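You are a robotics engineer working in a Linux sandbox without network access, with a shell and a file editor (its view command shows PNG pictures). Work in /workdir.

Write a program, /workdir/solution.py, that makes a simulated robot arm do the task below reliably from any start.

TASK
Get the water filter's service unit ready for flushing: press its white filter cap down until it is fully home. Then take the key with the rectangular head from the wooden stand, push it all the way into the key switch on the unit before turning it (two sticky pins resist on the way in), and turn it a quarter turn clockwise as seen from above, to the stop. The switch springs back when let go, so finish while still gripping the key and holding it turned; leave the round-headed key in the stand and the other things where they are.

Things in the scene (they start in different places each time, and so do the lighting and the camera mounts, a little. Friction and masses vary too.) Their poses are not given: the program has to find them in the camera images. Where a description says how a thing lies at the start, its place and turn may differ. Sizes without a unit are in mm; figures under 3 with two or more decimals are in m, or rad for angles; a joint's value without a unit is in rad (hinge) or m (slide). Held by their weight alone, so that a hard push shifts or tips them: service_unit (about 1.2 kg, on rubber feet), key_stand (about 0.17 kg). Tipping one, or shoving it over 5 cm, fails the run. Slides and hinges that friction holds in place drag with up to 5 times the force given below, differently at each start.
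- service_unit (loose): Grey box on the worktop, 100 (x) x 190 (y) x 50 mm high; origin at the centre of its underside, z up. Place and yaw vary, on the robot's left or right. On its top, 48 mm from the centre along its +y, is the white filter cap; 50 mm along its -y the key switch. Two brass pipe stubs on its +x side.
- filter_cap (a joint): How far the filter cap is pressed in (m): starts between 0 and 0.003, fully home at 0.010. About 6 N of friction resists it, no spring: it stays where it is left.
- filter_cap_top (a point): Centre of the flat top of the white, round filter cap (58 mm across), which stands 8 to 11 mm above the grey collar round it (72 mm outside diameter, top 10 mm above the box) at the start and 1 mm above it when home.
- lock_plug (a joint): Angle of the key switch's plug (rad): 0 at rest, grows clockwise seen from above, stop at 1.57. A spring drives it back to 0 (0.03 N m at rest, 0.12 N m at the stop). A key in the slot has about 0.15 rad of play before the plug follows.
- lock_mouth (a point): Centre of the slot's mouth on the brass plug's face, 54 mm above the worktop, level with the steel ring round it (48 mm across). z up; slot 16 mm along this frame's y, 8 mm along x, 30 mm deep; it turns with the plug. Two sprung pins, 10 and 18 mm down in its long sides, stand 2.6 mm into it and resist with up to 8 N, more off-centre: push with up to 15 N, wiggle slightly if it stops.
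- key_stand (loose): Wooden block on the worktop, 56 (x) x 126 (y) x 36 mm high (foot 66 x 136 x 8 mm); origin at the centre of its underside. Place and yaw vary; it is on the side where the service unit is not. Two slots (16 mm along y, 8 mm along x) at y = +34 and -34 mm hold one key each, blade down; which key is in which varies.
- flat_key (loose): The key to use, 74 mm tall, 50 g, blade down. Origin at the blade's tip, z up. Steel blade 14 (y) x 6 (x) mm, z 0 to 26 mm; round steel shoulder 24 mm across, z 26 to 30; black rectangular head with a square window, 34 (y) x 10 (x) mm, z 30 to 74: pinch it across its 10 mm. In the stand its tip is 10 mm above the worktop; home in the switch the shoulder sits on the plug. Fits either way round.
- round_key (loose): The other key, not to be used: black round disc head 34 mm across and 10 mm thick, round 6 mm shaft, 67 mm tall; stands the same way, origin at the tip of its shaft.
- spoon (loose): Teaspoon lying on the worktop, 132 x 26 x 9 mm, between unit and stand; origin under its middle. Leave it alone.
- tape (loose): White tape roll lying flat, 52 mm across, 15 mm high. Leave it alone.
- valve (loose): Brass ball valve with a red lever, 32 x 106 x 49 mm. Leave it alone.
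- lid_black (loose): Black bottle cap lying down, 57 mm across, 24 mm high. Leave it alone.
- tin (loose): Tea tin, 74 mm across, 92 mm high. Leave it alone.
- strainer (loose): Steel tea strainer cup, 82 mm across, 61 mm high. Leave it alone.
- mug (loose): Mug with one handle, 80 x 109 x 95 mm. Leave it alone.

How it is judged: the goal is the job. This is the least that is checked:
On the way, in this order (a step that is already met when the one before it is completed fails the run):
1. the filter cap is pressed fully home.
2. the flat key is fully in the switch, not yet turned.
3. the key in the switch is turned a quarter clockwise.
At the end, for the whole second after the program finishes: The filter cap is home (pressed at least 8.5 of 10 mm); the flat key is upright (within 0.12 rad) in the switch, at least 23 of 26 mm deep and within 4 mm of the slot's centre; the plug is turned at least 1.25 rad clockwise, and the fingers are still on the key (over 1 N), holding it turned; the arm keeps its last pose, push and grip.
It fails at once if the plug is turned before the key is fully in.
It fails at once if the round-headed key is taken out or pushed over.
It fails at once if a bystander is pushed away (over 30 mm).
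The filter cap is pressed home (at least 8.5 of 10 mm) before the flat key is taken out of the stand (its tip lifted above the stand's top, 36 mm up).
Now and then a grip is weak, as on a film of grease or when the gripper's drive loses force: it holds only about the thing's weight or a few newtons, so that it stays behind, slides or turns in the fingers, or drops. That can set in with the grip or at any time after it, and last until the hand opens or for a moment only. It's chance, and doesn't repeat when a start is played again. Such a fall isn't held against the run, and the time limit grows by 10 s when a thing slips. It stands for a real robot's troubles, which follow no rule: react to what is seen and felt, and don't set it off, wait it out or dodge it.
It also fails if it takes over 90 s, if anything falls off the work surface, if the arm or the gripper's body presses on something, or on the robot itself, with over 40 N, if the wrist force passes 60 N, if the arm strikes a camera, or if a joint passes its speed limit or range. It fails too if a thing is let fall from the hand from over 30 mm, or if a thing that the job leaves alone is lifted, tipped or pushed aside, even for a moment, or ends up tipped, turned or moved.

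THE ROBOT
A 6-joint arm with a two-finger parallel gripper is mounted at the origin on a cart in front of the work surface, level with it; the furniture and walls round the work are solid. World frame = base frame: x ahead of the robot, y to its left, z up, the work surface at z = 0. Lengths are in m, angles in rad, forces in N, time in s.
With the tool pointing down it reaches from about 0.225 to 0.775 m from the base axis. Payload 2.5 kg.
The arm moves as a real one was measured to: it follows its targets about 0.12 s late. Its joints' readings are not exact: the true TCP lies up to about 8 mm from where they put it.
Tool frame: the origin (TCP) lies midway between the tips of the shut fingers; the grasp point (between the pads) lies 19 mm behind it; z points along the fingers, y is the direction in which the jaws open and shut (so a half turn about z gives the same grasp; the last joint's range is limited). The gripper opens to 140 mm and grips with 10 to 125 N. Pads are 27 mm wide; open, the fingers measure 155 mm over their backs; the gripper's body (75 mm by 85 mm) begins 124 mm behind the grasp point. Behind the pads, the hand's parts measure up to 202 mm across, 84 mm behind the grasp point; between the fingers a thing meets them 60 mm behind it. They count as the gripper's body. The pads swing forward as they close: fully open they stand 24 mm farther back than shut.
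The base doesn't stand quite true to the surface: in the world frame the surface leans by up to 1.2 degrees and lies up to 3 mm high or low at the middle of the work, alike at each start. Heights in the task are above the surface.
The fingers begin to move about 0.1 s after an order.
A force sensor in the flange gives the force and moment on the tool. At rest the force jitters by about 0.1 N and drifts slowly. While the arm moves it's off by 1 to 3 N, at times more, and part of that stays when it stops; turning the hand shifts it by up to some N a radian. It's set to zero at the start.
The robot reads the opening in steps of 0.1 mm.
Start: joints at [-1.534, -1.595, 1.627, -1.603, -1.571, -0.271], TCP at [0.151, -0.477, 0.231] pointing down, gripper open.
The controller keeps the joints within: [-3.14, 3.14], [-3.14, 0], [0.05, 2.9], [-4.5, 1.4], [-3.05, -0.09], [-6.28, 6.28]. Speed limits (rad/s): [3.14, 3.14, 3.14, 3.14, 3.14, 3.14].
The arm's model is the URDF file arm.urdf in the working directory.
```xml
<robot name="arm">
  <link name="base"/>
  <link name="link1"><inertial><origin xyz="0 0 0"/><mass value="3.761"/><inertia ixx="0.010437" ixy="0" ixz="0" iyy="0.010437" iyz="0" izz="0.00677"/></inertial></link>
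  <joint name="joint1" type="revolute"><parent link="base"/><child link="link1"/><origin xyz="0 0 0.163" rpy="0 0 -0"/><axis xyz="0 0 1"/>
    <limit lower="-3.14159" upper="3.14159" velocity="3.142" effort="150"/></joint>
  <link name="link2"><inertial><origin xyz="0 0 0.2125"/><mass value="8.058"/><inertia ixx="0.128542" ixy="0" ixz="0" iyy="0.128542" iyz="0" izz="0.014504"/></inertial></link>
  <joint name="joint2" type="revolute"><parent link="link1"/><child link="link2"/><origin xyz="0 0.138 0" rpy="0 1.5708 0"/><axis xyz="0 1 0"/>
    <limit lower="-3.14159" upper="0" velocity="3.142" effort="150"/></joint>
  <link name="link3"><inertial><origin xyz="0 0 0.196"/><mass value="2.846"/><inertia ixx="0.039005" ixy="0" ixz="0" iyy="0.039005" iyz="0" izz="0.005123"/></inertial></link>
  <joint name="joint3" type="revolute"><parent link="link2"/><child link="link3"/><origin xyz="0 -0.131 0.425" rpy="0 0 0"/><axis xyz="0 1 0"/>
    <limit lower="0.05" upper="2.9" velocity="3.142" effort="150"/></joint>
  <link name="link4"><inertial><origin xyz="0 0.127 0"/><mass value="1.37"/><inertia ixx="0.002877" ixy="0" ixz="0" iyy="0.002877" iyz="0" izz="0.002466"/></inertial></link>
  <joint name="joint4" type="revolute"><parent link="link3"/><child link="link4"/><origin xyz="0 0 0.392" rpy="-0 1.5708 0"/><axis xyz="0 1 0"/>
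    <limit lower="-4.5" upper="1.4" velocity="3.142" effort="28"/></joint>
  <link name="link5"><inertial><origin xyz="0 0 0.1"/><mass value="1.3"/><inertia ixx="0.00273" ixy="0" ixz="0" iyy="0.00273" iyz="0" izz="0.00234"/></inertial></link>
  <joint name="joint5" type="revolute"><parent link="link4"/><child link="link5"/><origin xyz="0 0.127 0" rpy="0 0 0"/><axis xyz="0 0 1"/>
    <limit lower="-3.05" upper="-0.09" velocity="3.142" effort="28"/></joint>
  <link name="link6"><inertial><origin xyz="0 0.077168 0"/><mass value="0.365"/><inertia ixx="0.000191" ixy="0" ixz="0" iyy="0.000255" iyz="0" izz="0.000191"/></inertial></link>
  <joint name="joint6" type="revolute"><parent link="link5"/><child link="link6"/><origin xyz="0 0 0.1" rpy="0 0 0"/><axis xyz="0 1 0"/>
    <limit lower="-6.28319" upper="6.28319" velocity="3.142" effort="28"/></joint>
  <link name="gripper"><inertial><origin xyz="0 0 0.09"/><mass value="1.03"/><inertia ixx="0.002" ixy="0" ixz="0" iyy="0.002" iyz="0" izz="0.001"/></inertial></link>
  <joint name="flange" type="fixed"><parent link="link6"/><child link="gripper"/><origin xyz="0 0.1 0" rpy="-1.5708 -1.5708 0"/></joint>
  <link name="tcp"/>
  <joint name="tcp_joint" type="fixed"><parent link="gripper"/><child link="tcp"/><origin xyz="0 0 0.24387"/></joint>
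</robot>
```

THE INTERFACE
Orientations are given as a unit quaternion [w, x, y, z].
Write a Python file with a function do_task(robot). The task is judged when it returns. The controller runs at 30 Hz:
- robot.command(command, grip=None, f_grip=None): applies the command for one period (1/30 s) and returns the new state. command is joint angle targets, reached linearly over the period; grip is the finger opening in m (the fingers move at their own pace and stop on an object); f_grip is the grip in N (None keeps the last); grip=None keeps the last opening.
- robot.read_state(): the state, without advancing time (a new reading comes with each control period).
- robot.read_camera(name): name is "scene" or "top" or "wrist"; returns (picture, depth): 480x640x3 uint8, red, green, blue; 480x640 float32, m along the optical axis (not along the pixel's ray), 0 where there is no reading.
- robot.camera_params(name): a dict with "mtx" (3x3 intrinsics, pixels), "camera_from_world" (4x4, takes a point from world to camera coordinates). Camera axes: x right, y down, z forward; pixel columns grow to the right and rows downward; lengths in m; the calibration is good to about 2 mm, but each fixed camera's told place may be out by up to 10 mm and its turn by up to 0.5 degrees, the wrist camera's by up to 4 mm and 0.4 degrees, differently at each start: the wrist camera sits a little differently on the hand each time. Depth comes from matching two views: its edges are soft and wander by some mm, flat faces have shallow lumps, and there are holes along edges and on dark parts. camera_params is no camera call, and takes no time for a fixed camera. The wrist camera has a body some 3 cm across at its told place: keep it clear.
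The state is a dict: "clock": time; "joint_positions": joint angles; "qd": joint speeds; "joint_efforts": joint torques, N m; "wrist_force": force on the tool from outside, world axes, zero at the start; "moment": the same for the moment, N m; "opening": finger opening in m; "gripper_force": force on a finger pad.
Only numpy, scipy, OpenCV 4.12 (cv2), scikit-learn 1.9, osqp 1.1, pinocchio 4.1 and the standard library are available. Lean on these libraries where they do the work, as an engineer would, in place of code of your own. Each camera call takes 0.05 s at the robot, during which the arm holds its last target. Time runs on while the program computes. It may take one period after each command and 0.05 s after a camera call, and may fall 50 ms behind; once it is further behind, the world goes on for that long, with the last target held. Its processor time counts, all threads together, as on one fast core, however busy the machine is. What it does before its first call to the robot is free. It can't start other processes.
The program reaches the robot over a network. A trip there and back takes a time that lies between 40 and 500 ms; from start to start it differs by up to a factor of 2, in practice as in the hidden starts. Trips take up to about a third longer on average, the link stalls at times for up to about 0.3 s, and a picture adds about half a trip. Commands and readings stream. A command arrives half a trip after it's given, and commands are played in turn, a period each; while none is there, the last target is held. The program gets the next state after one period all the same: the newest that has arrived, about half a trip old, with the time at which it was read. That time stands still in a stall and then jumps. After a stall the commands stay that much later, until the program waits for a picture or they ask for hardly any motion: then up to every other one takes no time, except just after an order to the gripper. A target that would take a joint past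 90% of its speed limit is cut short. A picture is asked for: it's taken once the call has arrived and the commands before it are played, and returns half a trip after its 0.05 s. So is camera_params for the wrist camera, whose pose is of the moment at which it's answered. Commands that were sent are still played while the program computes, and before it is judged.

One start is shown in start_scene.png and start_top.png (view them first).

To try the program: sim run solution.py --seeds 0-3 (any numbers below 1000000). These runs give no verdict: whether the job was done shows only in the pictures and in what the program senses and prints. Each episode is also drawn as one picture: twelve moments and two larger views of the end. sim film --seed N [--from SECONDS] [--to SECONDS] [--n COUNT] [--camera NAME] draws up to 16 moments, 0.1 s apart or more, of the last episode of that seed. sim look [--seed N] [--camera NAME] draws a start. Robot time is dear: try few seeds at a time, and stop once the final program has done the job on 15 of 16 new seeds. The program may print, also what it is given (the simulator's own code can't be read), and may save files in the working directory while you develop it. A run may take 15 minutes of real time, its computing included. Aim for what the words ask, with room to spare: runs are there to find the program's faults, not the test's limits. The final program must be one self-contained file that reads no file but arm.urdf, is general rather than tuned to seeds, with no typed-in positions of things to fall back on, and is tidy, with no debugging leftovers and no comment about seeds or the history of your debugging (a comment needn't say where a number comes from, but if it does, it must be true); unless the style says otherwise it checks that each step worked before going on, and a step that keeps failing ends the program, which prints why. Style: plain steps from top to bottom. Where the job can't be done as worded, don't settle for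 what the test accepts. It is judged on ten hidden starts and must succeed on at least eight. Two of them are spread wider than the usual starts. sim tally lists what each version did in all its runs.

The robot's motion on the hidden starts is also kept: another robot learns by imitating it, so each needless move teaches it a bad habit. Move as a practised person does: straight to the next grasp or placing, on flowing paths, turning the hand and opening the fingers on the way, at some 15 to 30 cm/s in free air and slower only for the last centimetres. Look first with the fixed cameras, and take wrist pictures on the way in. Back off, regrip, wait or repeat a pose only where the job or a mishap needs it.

View /workdir/start_scene.png

View /workdir/start_top.png

```bash
cd /workdir; ls -la; sim --help; sim run --help; sim look --help; sim film --help; nproc; which python python3; python3 -c "import cv2,pinocchio,matplotlib"
```

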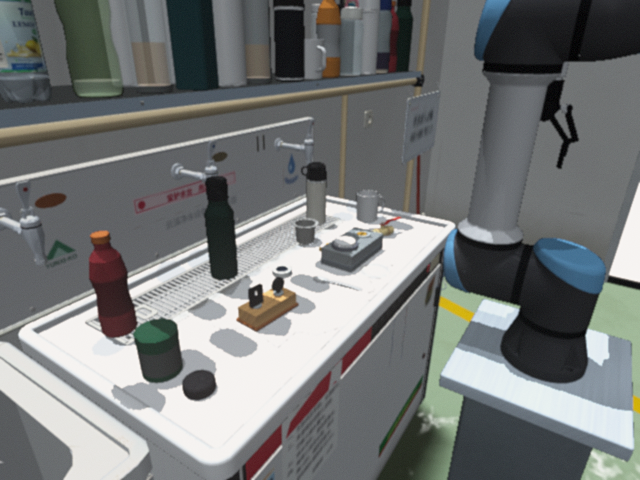

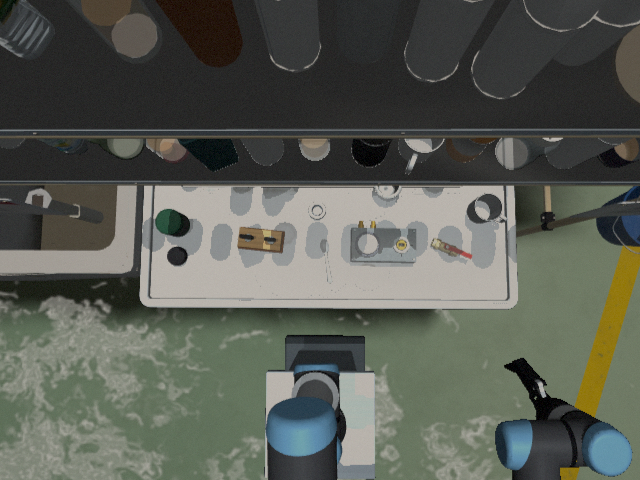

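```text
total 944
drwxr-xr-x  3 agent agent   4096 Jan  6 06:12 .
drwxr-xr-x 23 root  root    4096 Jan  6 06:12 ..
-rw-r--r--  1 agent agent   2854 Jan  1  1970 arm.urdf
drwxr-xr-x  2 agent agent   4096 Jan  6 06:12 pics
-rw-r--r--  1 agent agent 469597 Jan  1  1970 start_scene.png
-rw-r--r--  1 agent agent 478678 Jan  1  1970 start_top.png
usage: sim [-h] {run,look,film,tally} ...

positional arguments:
  {run,look,film,tally}

options:
  -h, --help            show this help message and exit
usage: sim run [-h] [--seeds SEEDS] [--film] program

positional arguments:
  program

options:
  -h, --help     show this help message and exit
  --seeds SEEDS
  --film
usage: sim look [-h] [--seed SEED] [--camera CAMERA]

options:
  -h, --help       show this help message and exit
  --seed SEED
  --camera CAMERA
usage: sim film [-h] [--seed SEED] [--from START] [--to STOP] [--n N]
                [--camera CAMERA]

options:
  -h, --help       show this help message and exit
  --seed SEED
  --from START
  --to STOP
  --n N
  --camera CAMERA
4
/bin/python
/bin/python3
Traceback (most recent call last):
  File "<string>", line 1, in <module>
    import cv2,pinocchio,matplotlib
ModuleNotFoundError: No module named 'matplotlib'
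```

```bash
cd /workdir; mkdir -p data; cat > grab.py <<'E'
import numpy as np, pickle, os, time
def do_task(robot):
    d={}
    s=robot.read_state(); print(s)
    for n in ("top","scene","wrist"):
        d[n]=robot.read_camera(n)+(robot.camera_params(n),)
        print(n,robot.read_state()['clock'])
    d['s']=robot.read_state()
    k=len([f for f in os.listdir('data') if f.startswith('g')])
    name='data/g%d.pkl'%int(abs(d['top'][2]['camera_from_world'][0,3])*1e7)
    pickle.dump(d,open(name,'wb'))
    print(name)
    for n in ("top","scene","wrist"): print(d[n][2])
E
sim run grab.py --seeds 0-1; for s in 1 2 3 4 5 6; do sim look --seed $s --camera top; done; ls pics data
```

```text
seed 0: ran (2.3 s)
  peaks (forces smoothed over 0.04 s; joint_speed as a share of its limit): {'wrist_N': 0.02, 'joint_speed': 0.0}
  printed:
    {'clock': 0.0, 'joint_positions': array([-1.534308, -1.5945  ,  1.6272  , -1.6035  , -1.5708  , -0.271308]), 'qd': array([ 0.00222293, -0.00071551, -0.00182204, -0.00153979, -0.0018314 ,
           -0.00025629]), 'joint_efforts': array([-8.41372340e-03, -2.19256015e+01, -2.37560465e+01, -2.69532987e+00,
            1.08167017e-02,  6.90574735e-03]), 'wrist_force': array([0., 0., 0.]), 'moment': array([-3.48337114e-05, -4.90121448e-04,  2.96479561e-04]), 'gripper_force': 0.0, 'opening': 0.139997}
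    top 0.2
    scene 0.5167
    wrist 0.9333
    data/g89953.pkl
    {'mtx': array([[469.43356454,   0.        , 325.55790774],
           [  0.        , 469.43356454, 234.27491006],
           [  0.        ,   0.        ,   1.        ]]), 'camera_from_world': array([[-2.07952563e-04, -9.99943650e-01, -1.06138739e-02,
            -8.99538789e-03],
           [-9.96960356e-01,  1.03423833e-03, -7.79036573e-02,
             5.61495635e-01],
           [ 7.79102447e-02,  1.05654112e-02, -9.96904392e-01,
             1.34271501e+00],
           [ 0.00000000e+00,  0.00000000e+00,  0.00000000e+00,
             1.00000000e+00]])}
    {'mtx': array([[430.41834366,   0.        , 317.46461181],
           [  0.        , 430.41834366, 245.43430757],
           [  0.        ,   0.        ,   1.        ]]), 'camera_from_world': array([[-0.85133857, -0.52412658, -0.02267099,  0.42143187],
           [-0.20634223,  0.37426707, -0.90407248,  0.18167745],
           [ 0.48233342, -0.76499379, -0.42677744,  0.8385764 ],
           [ 0.        ,  0.        ,  0.        ,  1.        ]])}
    {'mtx': array([[336.79671673,   0.        , 326.52132865],
           [  0.        , 336.79671673, 241.99471873],
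           [  0.        ,   0.        ,   1.        ]]), 'camera_from_world': array([[-9.53194130e-01, -3.02358974e-01,  2.82140471e-05,
             1.21522570e-03],
           [-2.95717672e-01,  9.32276705e-01,  2.08353555e-01,
             4.61426110e-01],
           [-6.30238705e-02,  1.98593043e-01, -9.78053575e-01,
             5.62889282e-01],
           [ 0.00000000e+00,  0.00000000e+00,  0.00000000e+00,
             1.00000000e+00]])}
seed 1: ran (2.13 s)
  peaks (forces smoothed over 0.04 s; joint_speed as a share of its limit): {'wrist_N': 0.02, 'joint_speed': 0.0}
  printed:
    {'clock': 0.0, 'joint_positions': array([-1.534296, -1.5945  ,  1.6272  , -1.6035  , -1.5708  , -0.271296]), 'qd': array([ 0.00050742,  0.0004938 , -0.00145615, -0.00061057,  0.00294234,
            0.00190829]), 'joint_efforts': array([-4.65463246e-03, -2.19483327e+01, -2.37474670e+01, -2.69275554e+00,
            2.99721925e-02,  1.61144921e-02]), 'wrist_force': array([0., 0., 0.]), 'moment': array([0.00568079, 0.00378697, 0.00214058]), 'gripper_force': 0.0, 'opening': 0.139997}
    top 0.175
    scene 0.3917
    wrist 0.775
    data/g117339.pkl
    {'mtx': array([[469.43356454,   0.        , 325.55790774],
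           [  0.        , 469.43356454, 234.27491006],
           [  0.        ,   0.        ,   1.        ]]), 'camera_from_world': array([[-0.01916521, -0.99977506, -0.00908412, -0.01173395],
           [-0.99837291,  0.01962479, -0.05353875,  0.52344125],
           [ 0.05370498,  0.00804325, -0.99852445,  1.34855191],
           [ 0.        ,  0.        ,  0.        ,  1.        ]])}
    {'mtx': array([[430.41834366,   0.        , 317.46461181],
           [  0.        , 430.41834366, 245.43430757],
           [  0.        ,   0.        ,   1.        ]]), 'camera_from_world': array([[-0.82880024, -0.55951364, -0.00588637,  0.46657438],
           [-0.23601836,  0.3591105 , -0.90295901,  0.18910631],
           [ 0.50733174, -0.74698336, -0.42968636,  0.83109677],
           [ 0.        ,  0.        ,  0.        ,  1.        ]])}
    {'mtx': array([[336.79671673,   0.        , 326.52132865],
           [  0.        , 336.79671673, 241.99471873],
           [  0.        ,   0.        ,   1.        ]]), 'camera_from_world': array([[-9.53194136e-01, -3.02358957e-01,  2.82484943e-05,
             1.21778554e-03],
           [-2.95717656e-01,  9.32276737e-01,  2.08353432e-01,
             4.61426681e-01],
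           [-6.30238619e-02,  1.98592916e-01, -9.78053601e-01,
             5.62888265e-01],
           [ 0.00000000e+00,  0.00000000e+00,  0.00000000e+00,
             1.00000000e+00]])}
2 run
picture: /workdir/pics/look_1.png
picture: /workdir/pics/look_2.png
picture: /workdir/pics/look_3.png
picture: /workdir/pics/look_4.png
picture: /workdir/pics/look_5.png
picture: /workdir/pics/look_6.png
data:
g117339.pkl
g89953.pkl

pics:
look_1.png
look_2.png
look_3.png
look_4.png
look_5.png
look_6.png
```

```bash
cd /workdir; mv data/g89953.pkl data/s0.pkl; mv data/g117339.pkl data/s1.pkl; for s in 7 8 9 10 11 12; do sim look --seed $s --camera top >/dev/null; done; cat > v.py <<'E'
import cv2,numpy as np,pickle
ims=[cv2.imread(f'pics/look_{s}.png') for s in range(1,13)]
print(ims[0].shape)
ims=[cv2.resize(i[150:330,120:540],None,fx=1.4,fy=1.4,interpolation=cv2.INTER_CUBIC) for i in ims]
cv2.imwrite('pics/m.png',np.vstack([np.hstack(ims[i:i+3]) for i in range(0,12,3)]))
d=pickle.load(open('data/s0.pkl','rb'))
out=[]
for n in('top','scene','wrist'):
    im,z,p=d[n]
    v,u=np.mgrid[:480,:640];K=p['mtx'];T=np.linalg.inv(p['camera_from_world'])
    P=np.stack([(u-K[0,2])/K[0,0]*z,(v-K[1,2])/K[1,1]*z,z],-1)@T[:3,:3].T+T[:3,3]
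    print(n,T[:3,3])
    h=cv2.applyColorMap(np.clip((P[...,2]+.02)/.14*255,0,255).astype('u1'),cv2.COLORMAP_TURBO);h[z==0]=255
    out.append(np.vstack([im[...,::-1],h]))
cv2.imwrite('pics/d.png',np.hstack(out))
E
python v.py
```

View /workdir/pics/m.png

View /workdir/pics/d.png

```text
(480, 640, 3)
top [ 0.45517576 -0.02376194  1.38220558]
scene [-0.00820449  0.79439349  0.53168935]
wrist [ 0.17308566 -0.54159527  0.45439607]
```

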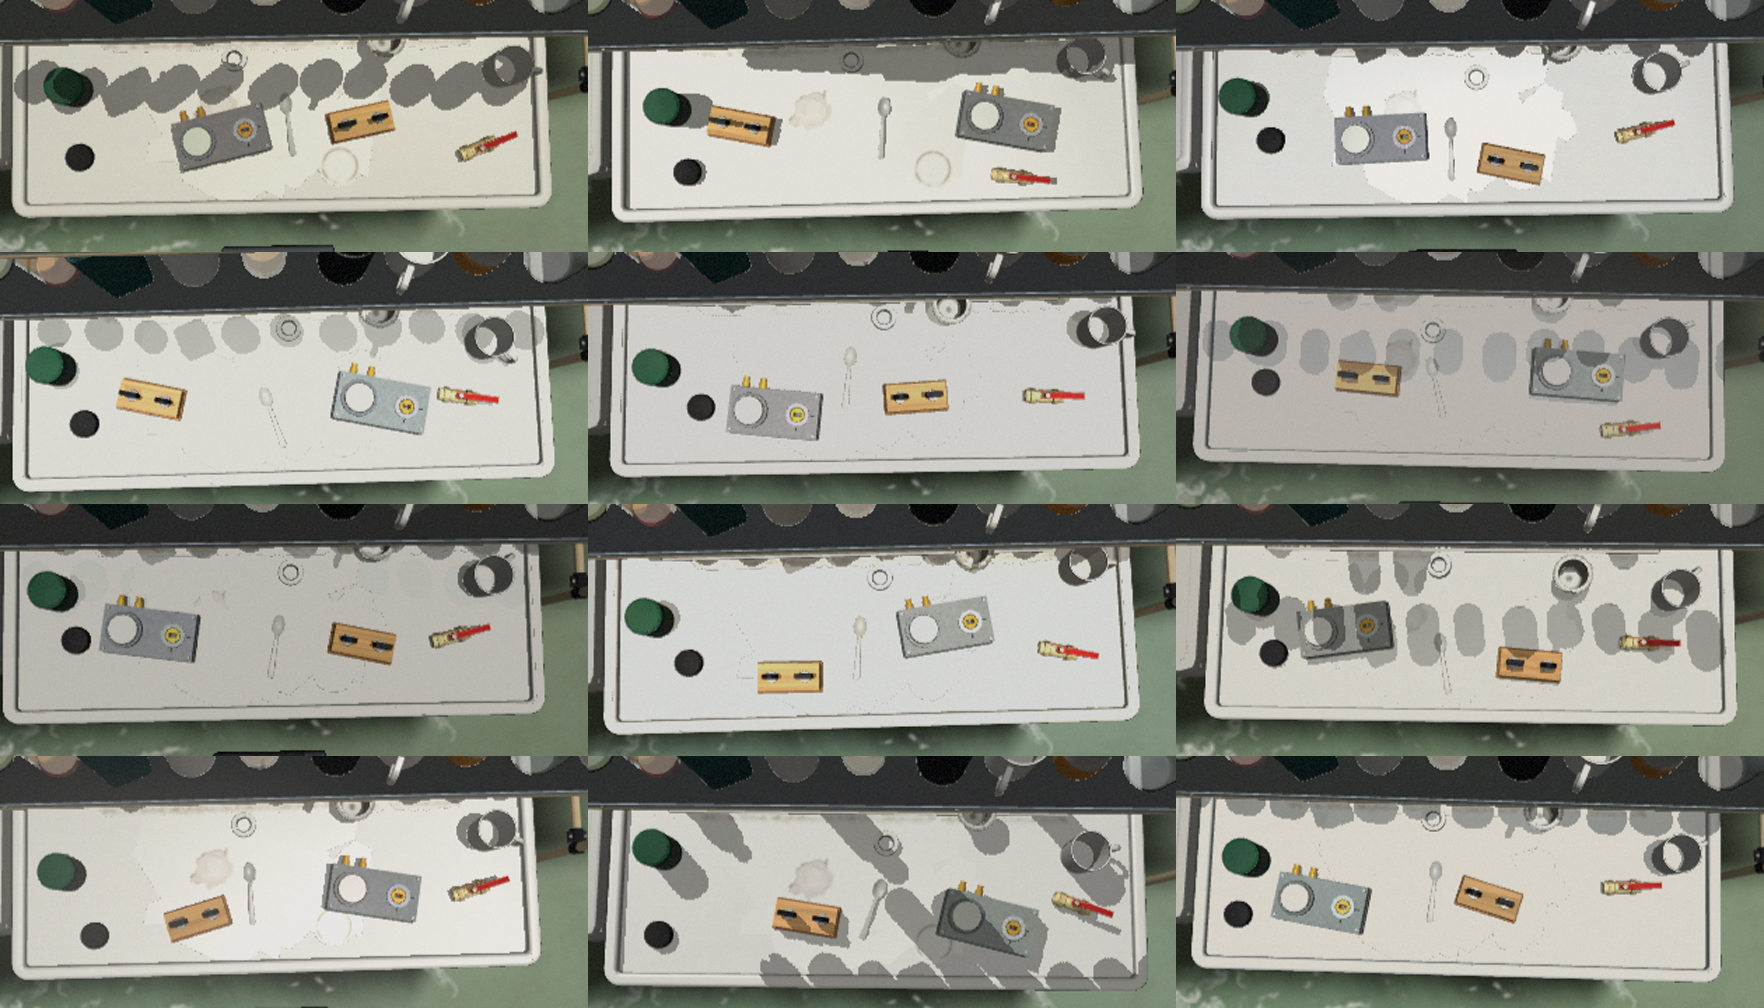

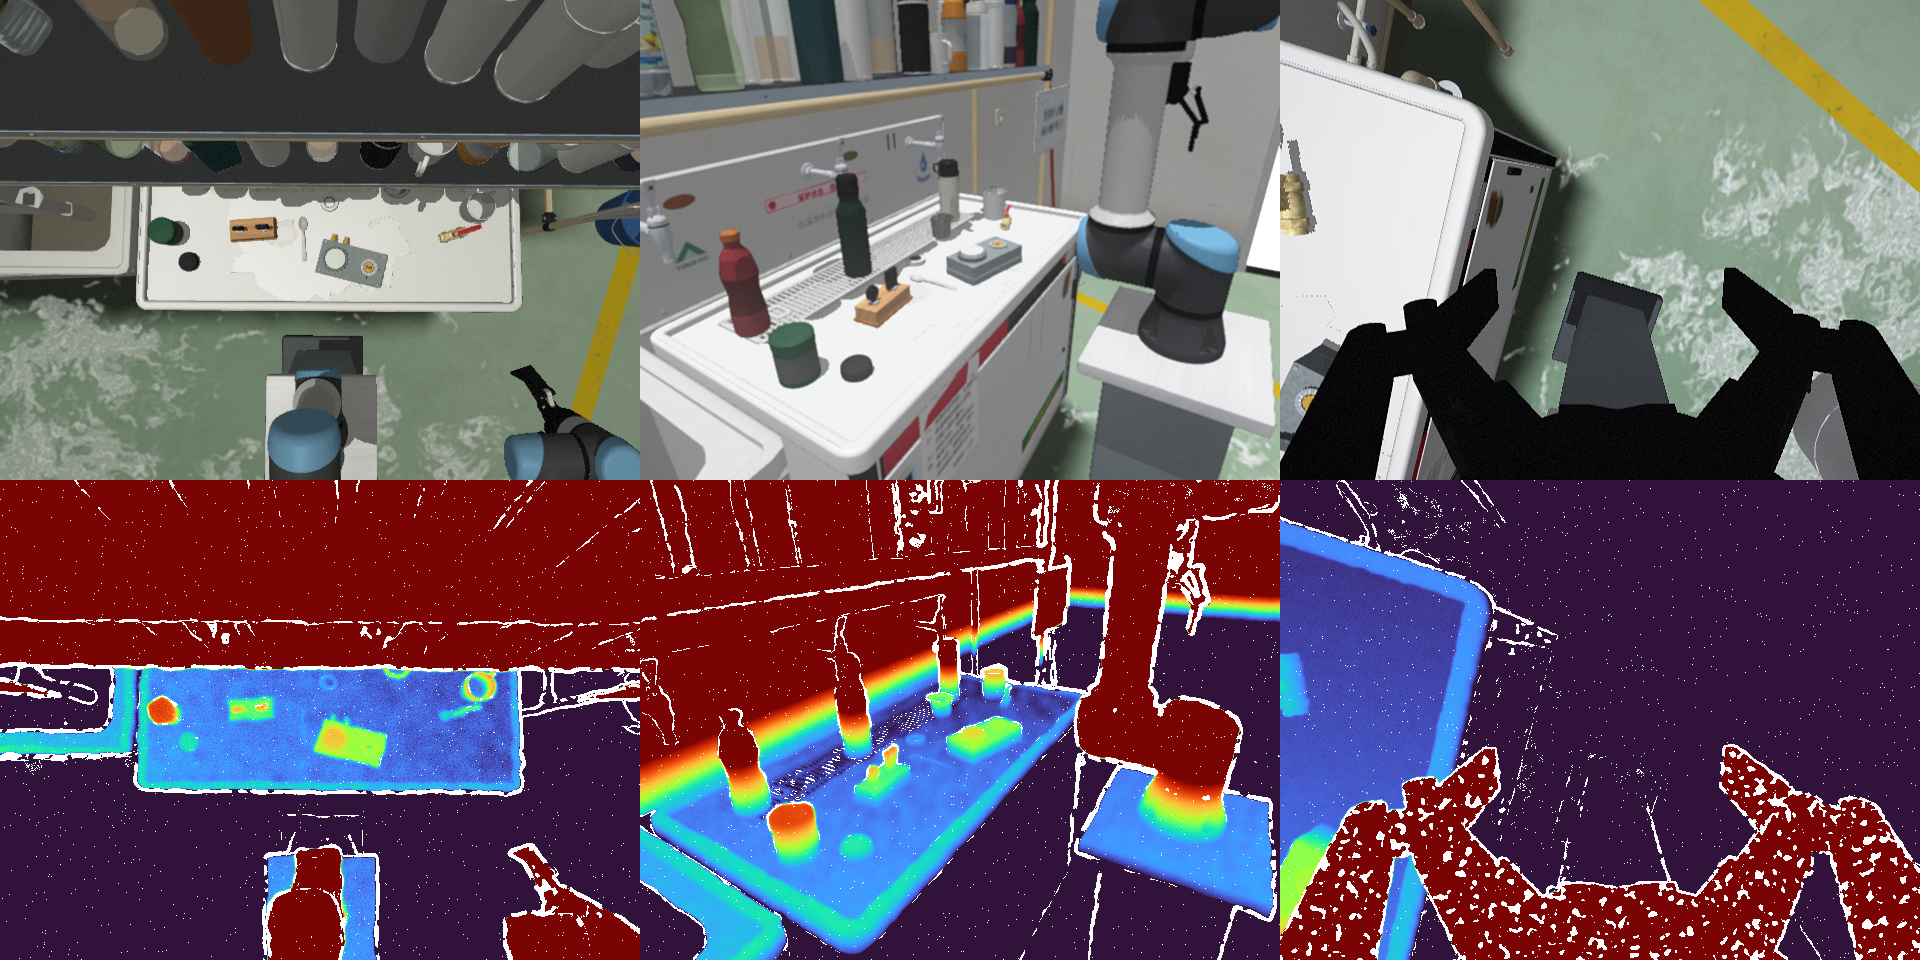

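```bash
cd /workdir; cat > v2.py <<'E'
import cv2,numpy as np,pickle,pinocchio as pin
np.set_printoptions(precision=4,suppress=True)
m=pin.buildModelFromUrdf('arm.urdf');D=m.createData()
for f in('s0','s1'):
  d=pickle.load(open(f'data/{f}.pkl','rb'))
  pin.framesForwardKinematics(m,D,d['s']['joint_positions']);T0=D.oMf[m.getFrameId('tcp')].homogeneous
  print(T0);print(np.linalg.inv(T0)@np.linalg.inv(d['wrist'][2]['camera_from_world']))
  Ps=[]
  for n in('top','scene'):
    im,z,p=d[n]
    v,u=np.mgrid[:480,:640];K=p['mtx'];T=np.linalg.inv(p['camera_from_world'])
    P=np.stack([(u-K[0,2])/K[0,0]*z,(v-K[1,2])/K[1,1]*z,z],-1)@T[:3,:3].T+T[:3,3]
    Ps.append(P[z>0])
  P=np.vstack(Ps);P=P[(abs(P[:,1])<.55)&(P[:,0]>.25)]
  for z0 in np.arange(.12,.9,.06):
    q=P[(P[:,2]>z0)&(P[:,2]<z0+.06)]
    if len(q):print(round(z0,2),np.percentile(q[:,0],[.5,5]))
E
python v2.py
```

```text
[[ 0.303  -0.953  -0.      0.1515]
 [-0.953  -0.303   0.     -0.4765]
 [-0.      0.     -1.      0.2312]
 [ 0.      0.      0.      1.    ]]
[[-0.0006 -0.9781 -0.2083  0.0686]
 [ 1.     -0.0006 -0.0001 -0.0009]
 [-0.     -0.2083  0.9781 -0.2232]
 [ 0.      0.      0.      1.    ]]
0.12 [0.705  0.7156]
0.18 [0.713  0.7278]
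0.24 [0.718  0.7725]
0.3 [0.7665 0.814 ]
0.36 [0.6133 0.6238]
0.42 [0.6076 0.61  ]
0.48 [0.632  0.6398]
0.54 [0.6338 0.6407]
0.6 [0.6345 0.6419]
0.66 [0.6374 0.64  ]
0.72 [0.625  0.6258]
0.78 [0.6264 0.6307]
0.84 [0.6691 0.6735]
0.9 [0.6688 0.6708]
[[ 0.303  -0.953  -0.      0.1515]
 [-0.953  -0.303  -0.     -0.4765]
 [ 0.      0.     -1.      0.2312]
 [ 0.      0.      0.      1.    ]]
[[-0.0006 -0.9781 -0.2084  0.0686]
 [ 1.     -0.0006 -0.0001 -0.0009]
 [-0.     -0.2084  0.9781 -0.2232]
 [ 0.      0.      0.      1.    ]]
0.12 [0.7146 0.7294]
0.18 [0.7281 0.7466]
0.24 [0.6532 0.7896]
0.3 [0.6334 0.917 ]
0.36 [0.6157 0.6181]
0.42 [0.613  0.6163]
0.48 [0.6341 0.6443]
0.54 [0.6384 0.6455]
0.6 [0.637  0.6402]
0.66 [0.6248 0.627 ]
0.72 [0.6146 0.6153]
0.78 [0.6155 0.6198]
0.84 [0.6584 0.6618]
0.9 [0.6586 0.6602]
```

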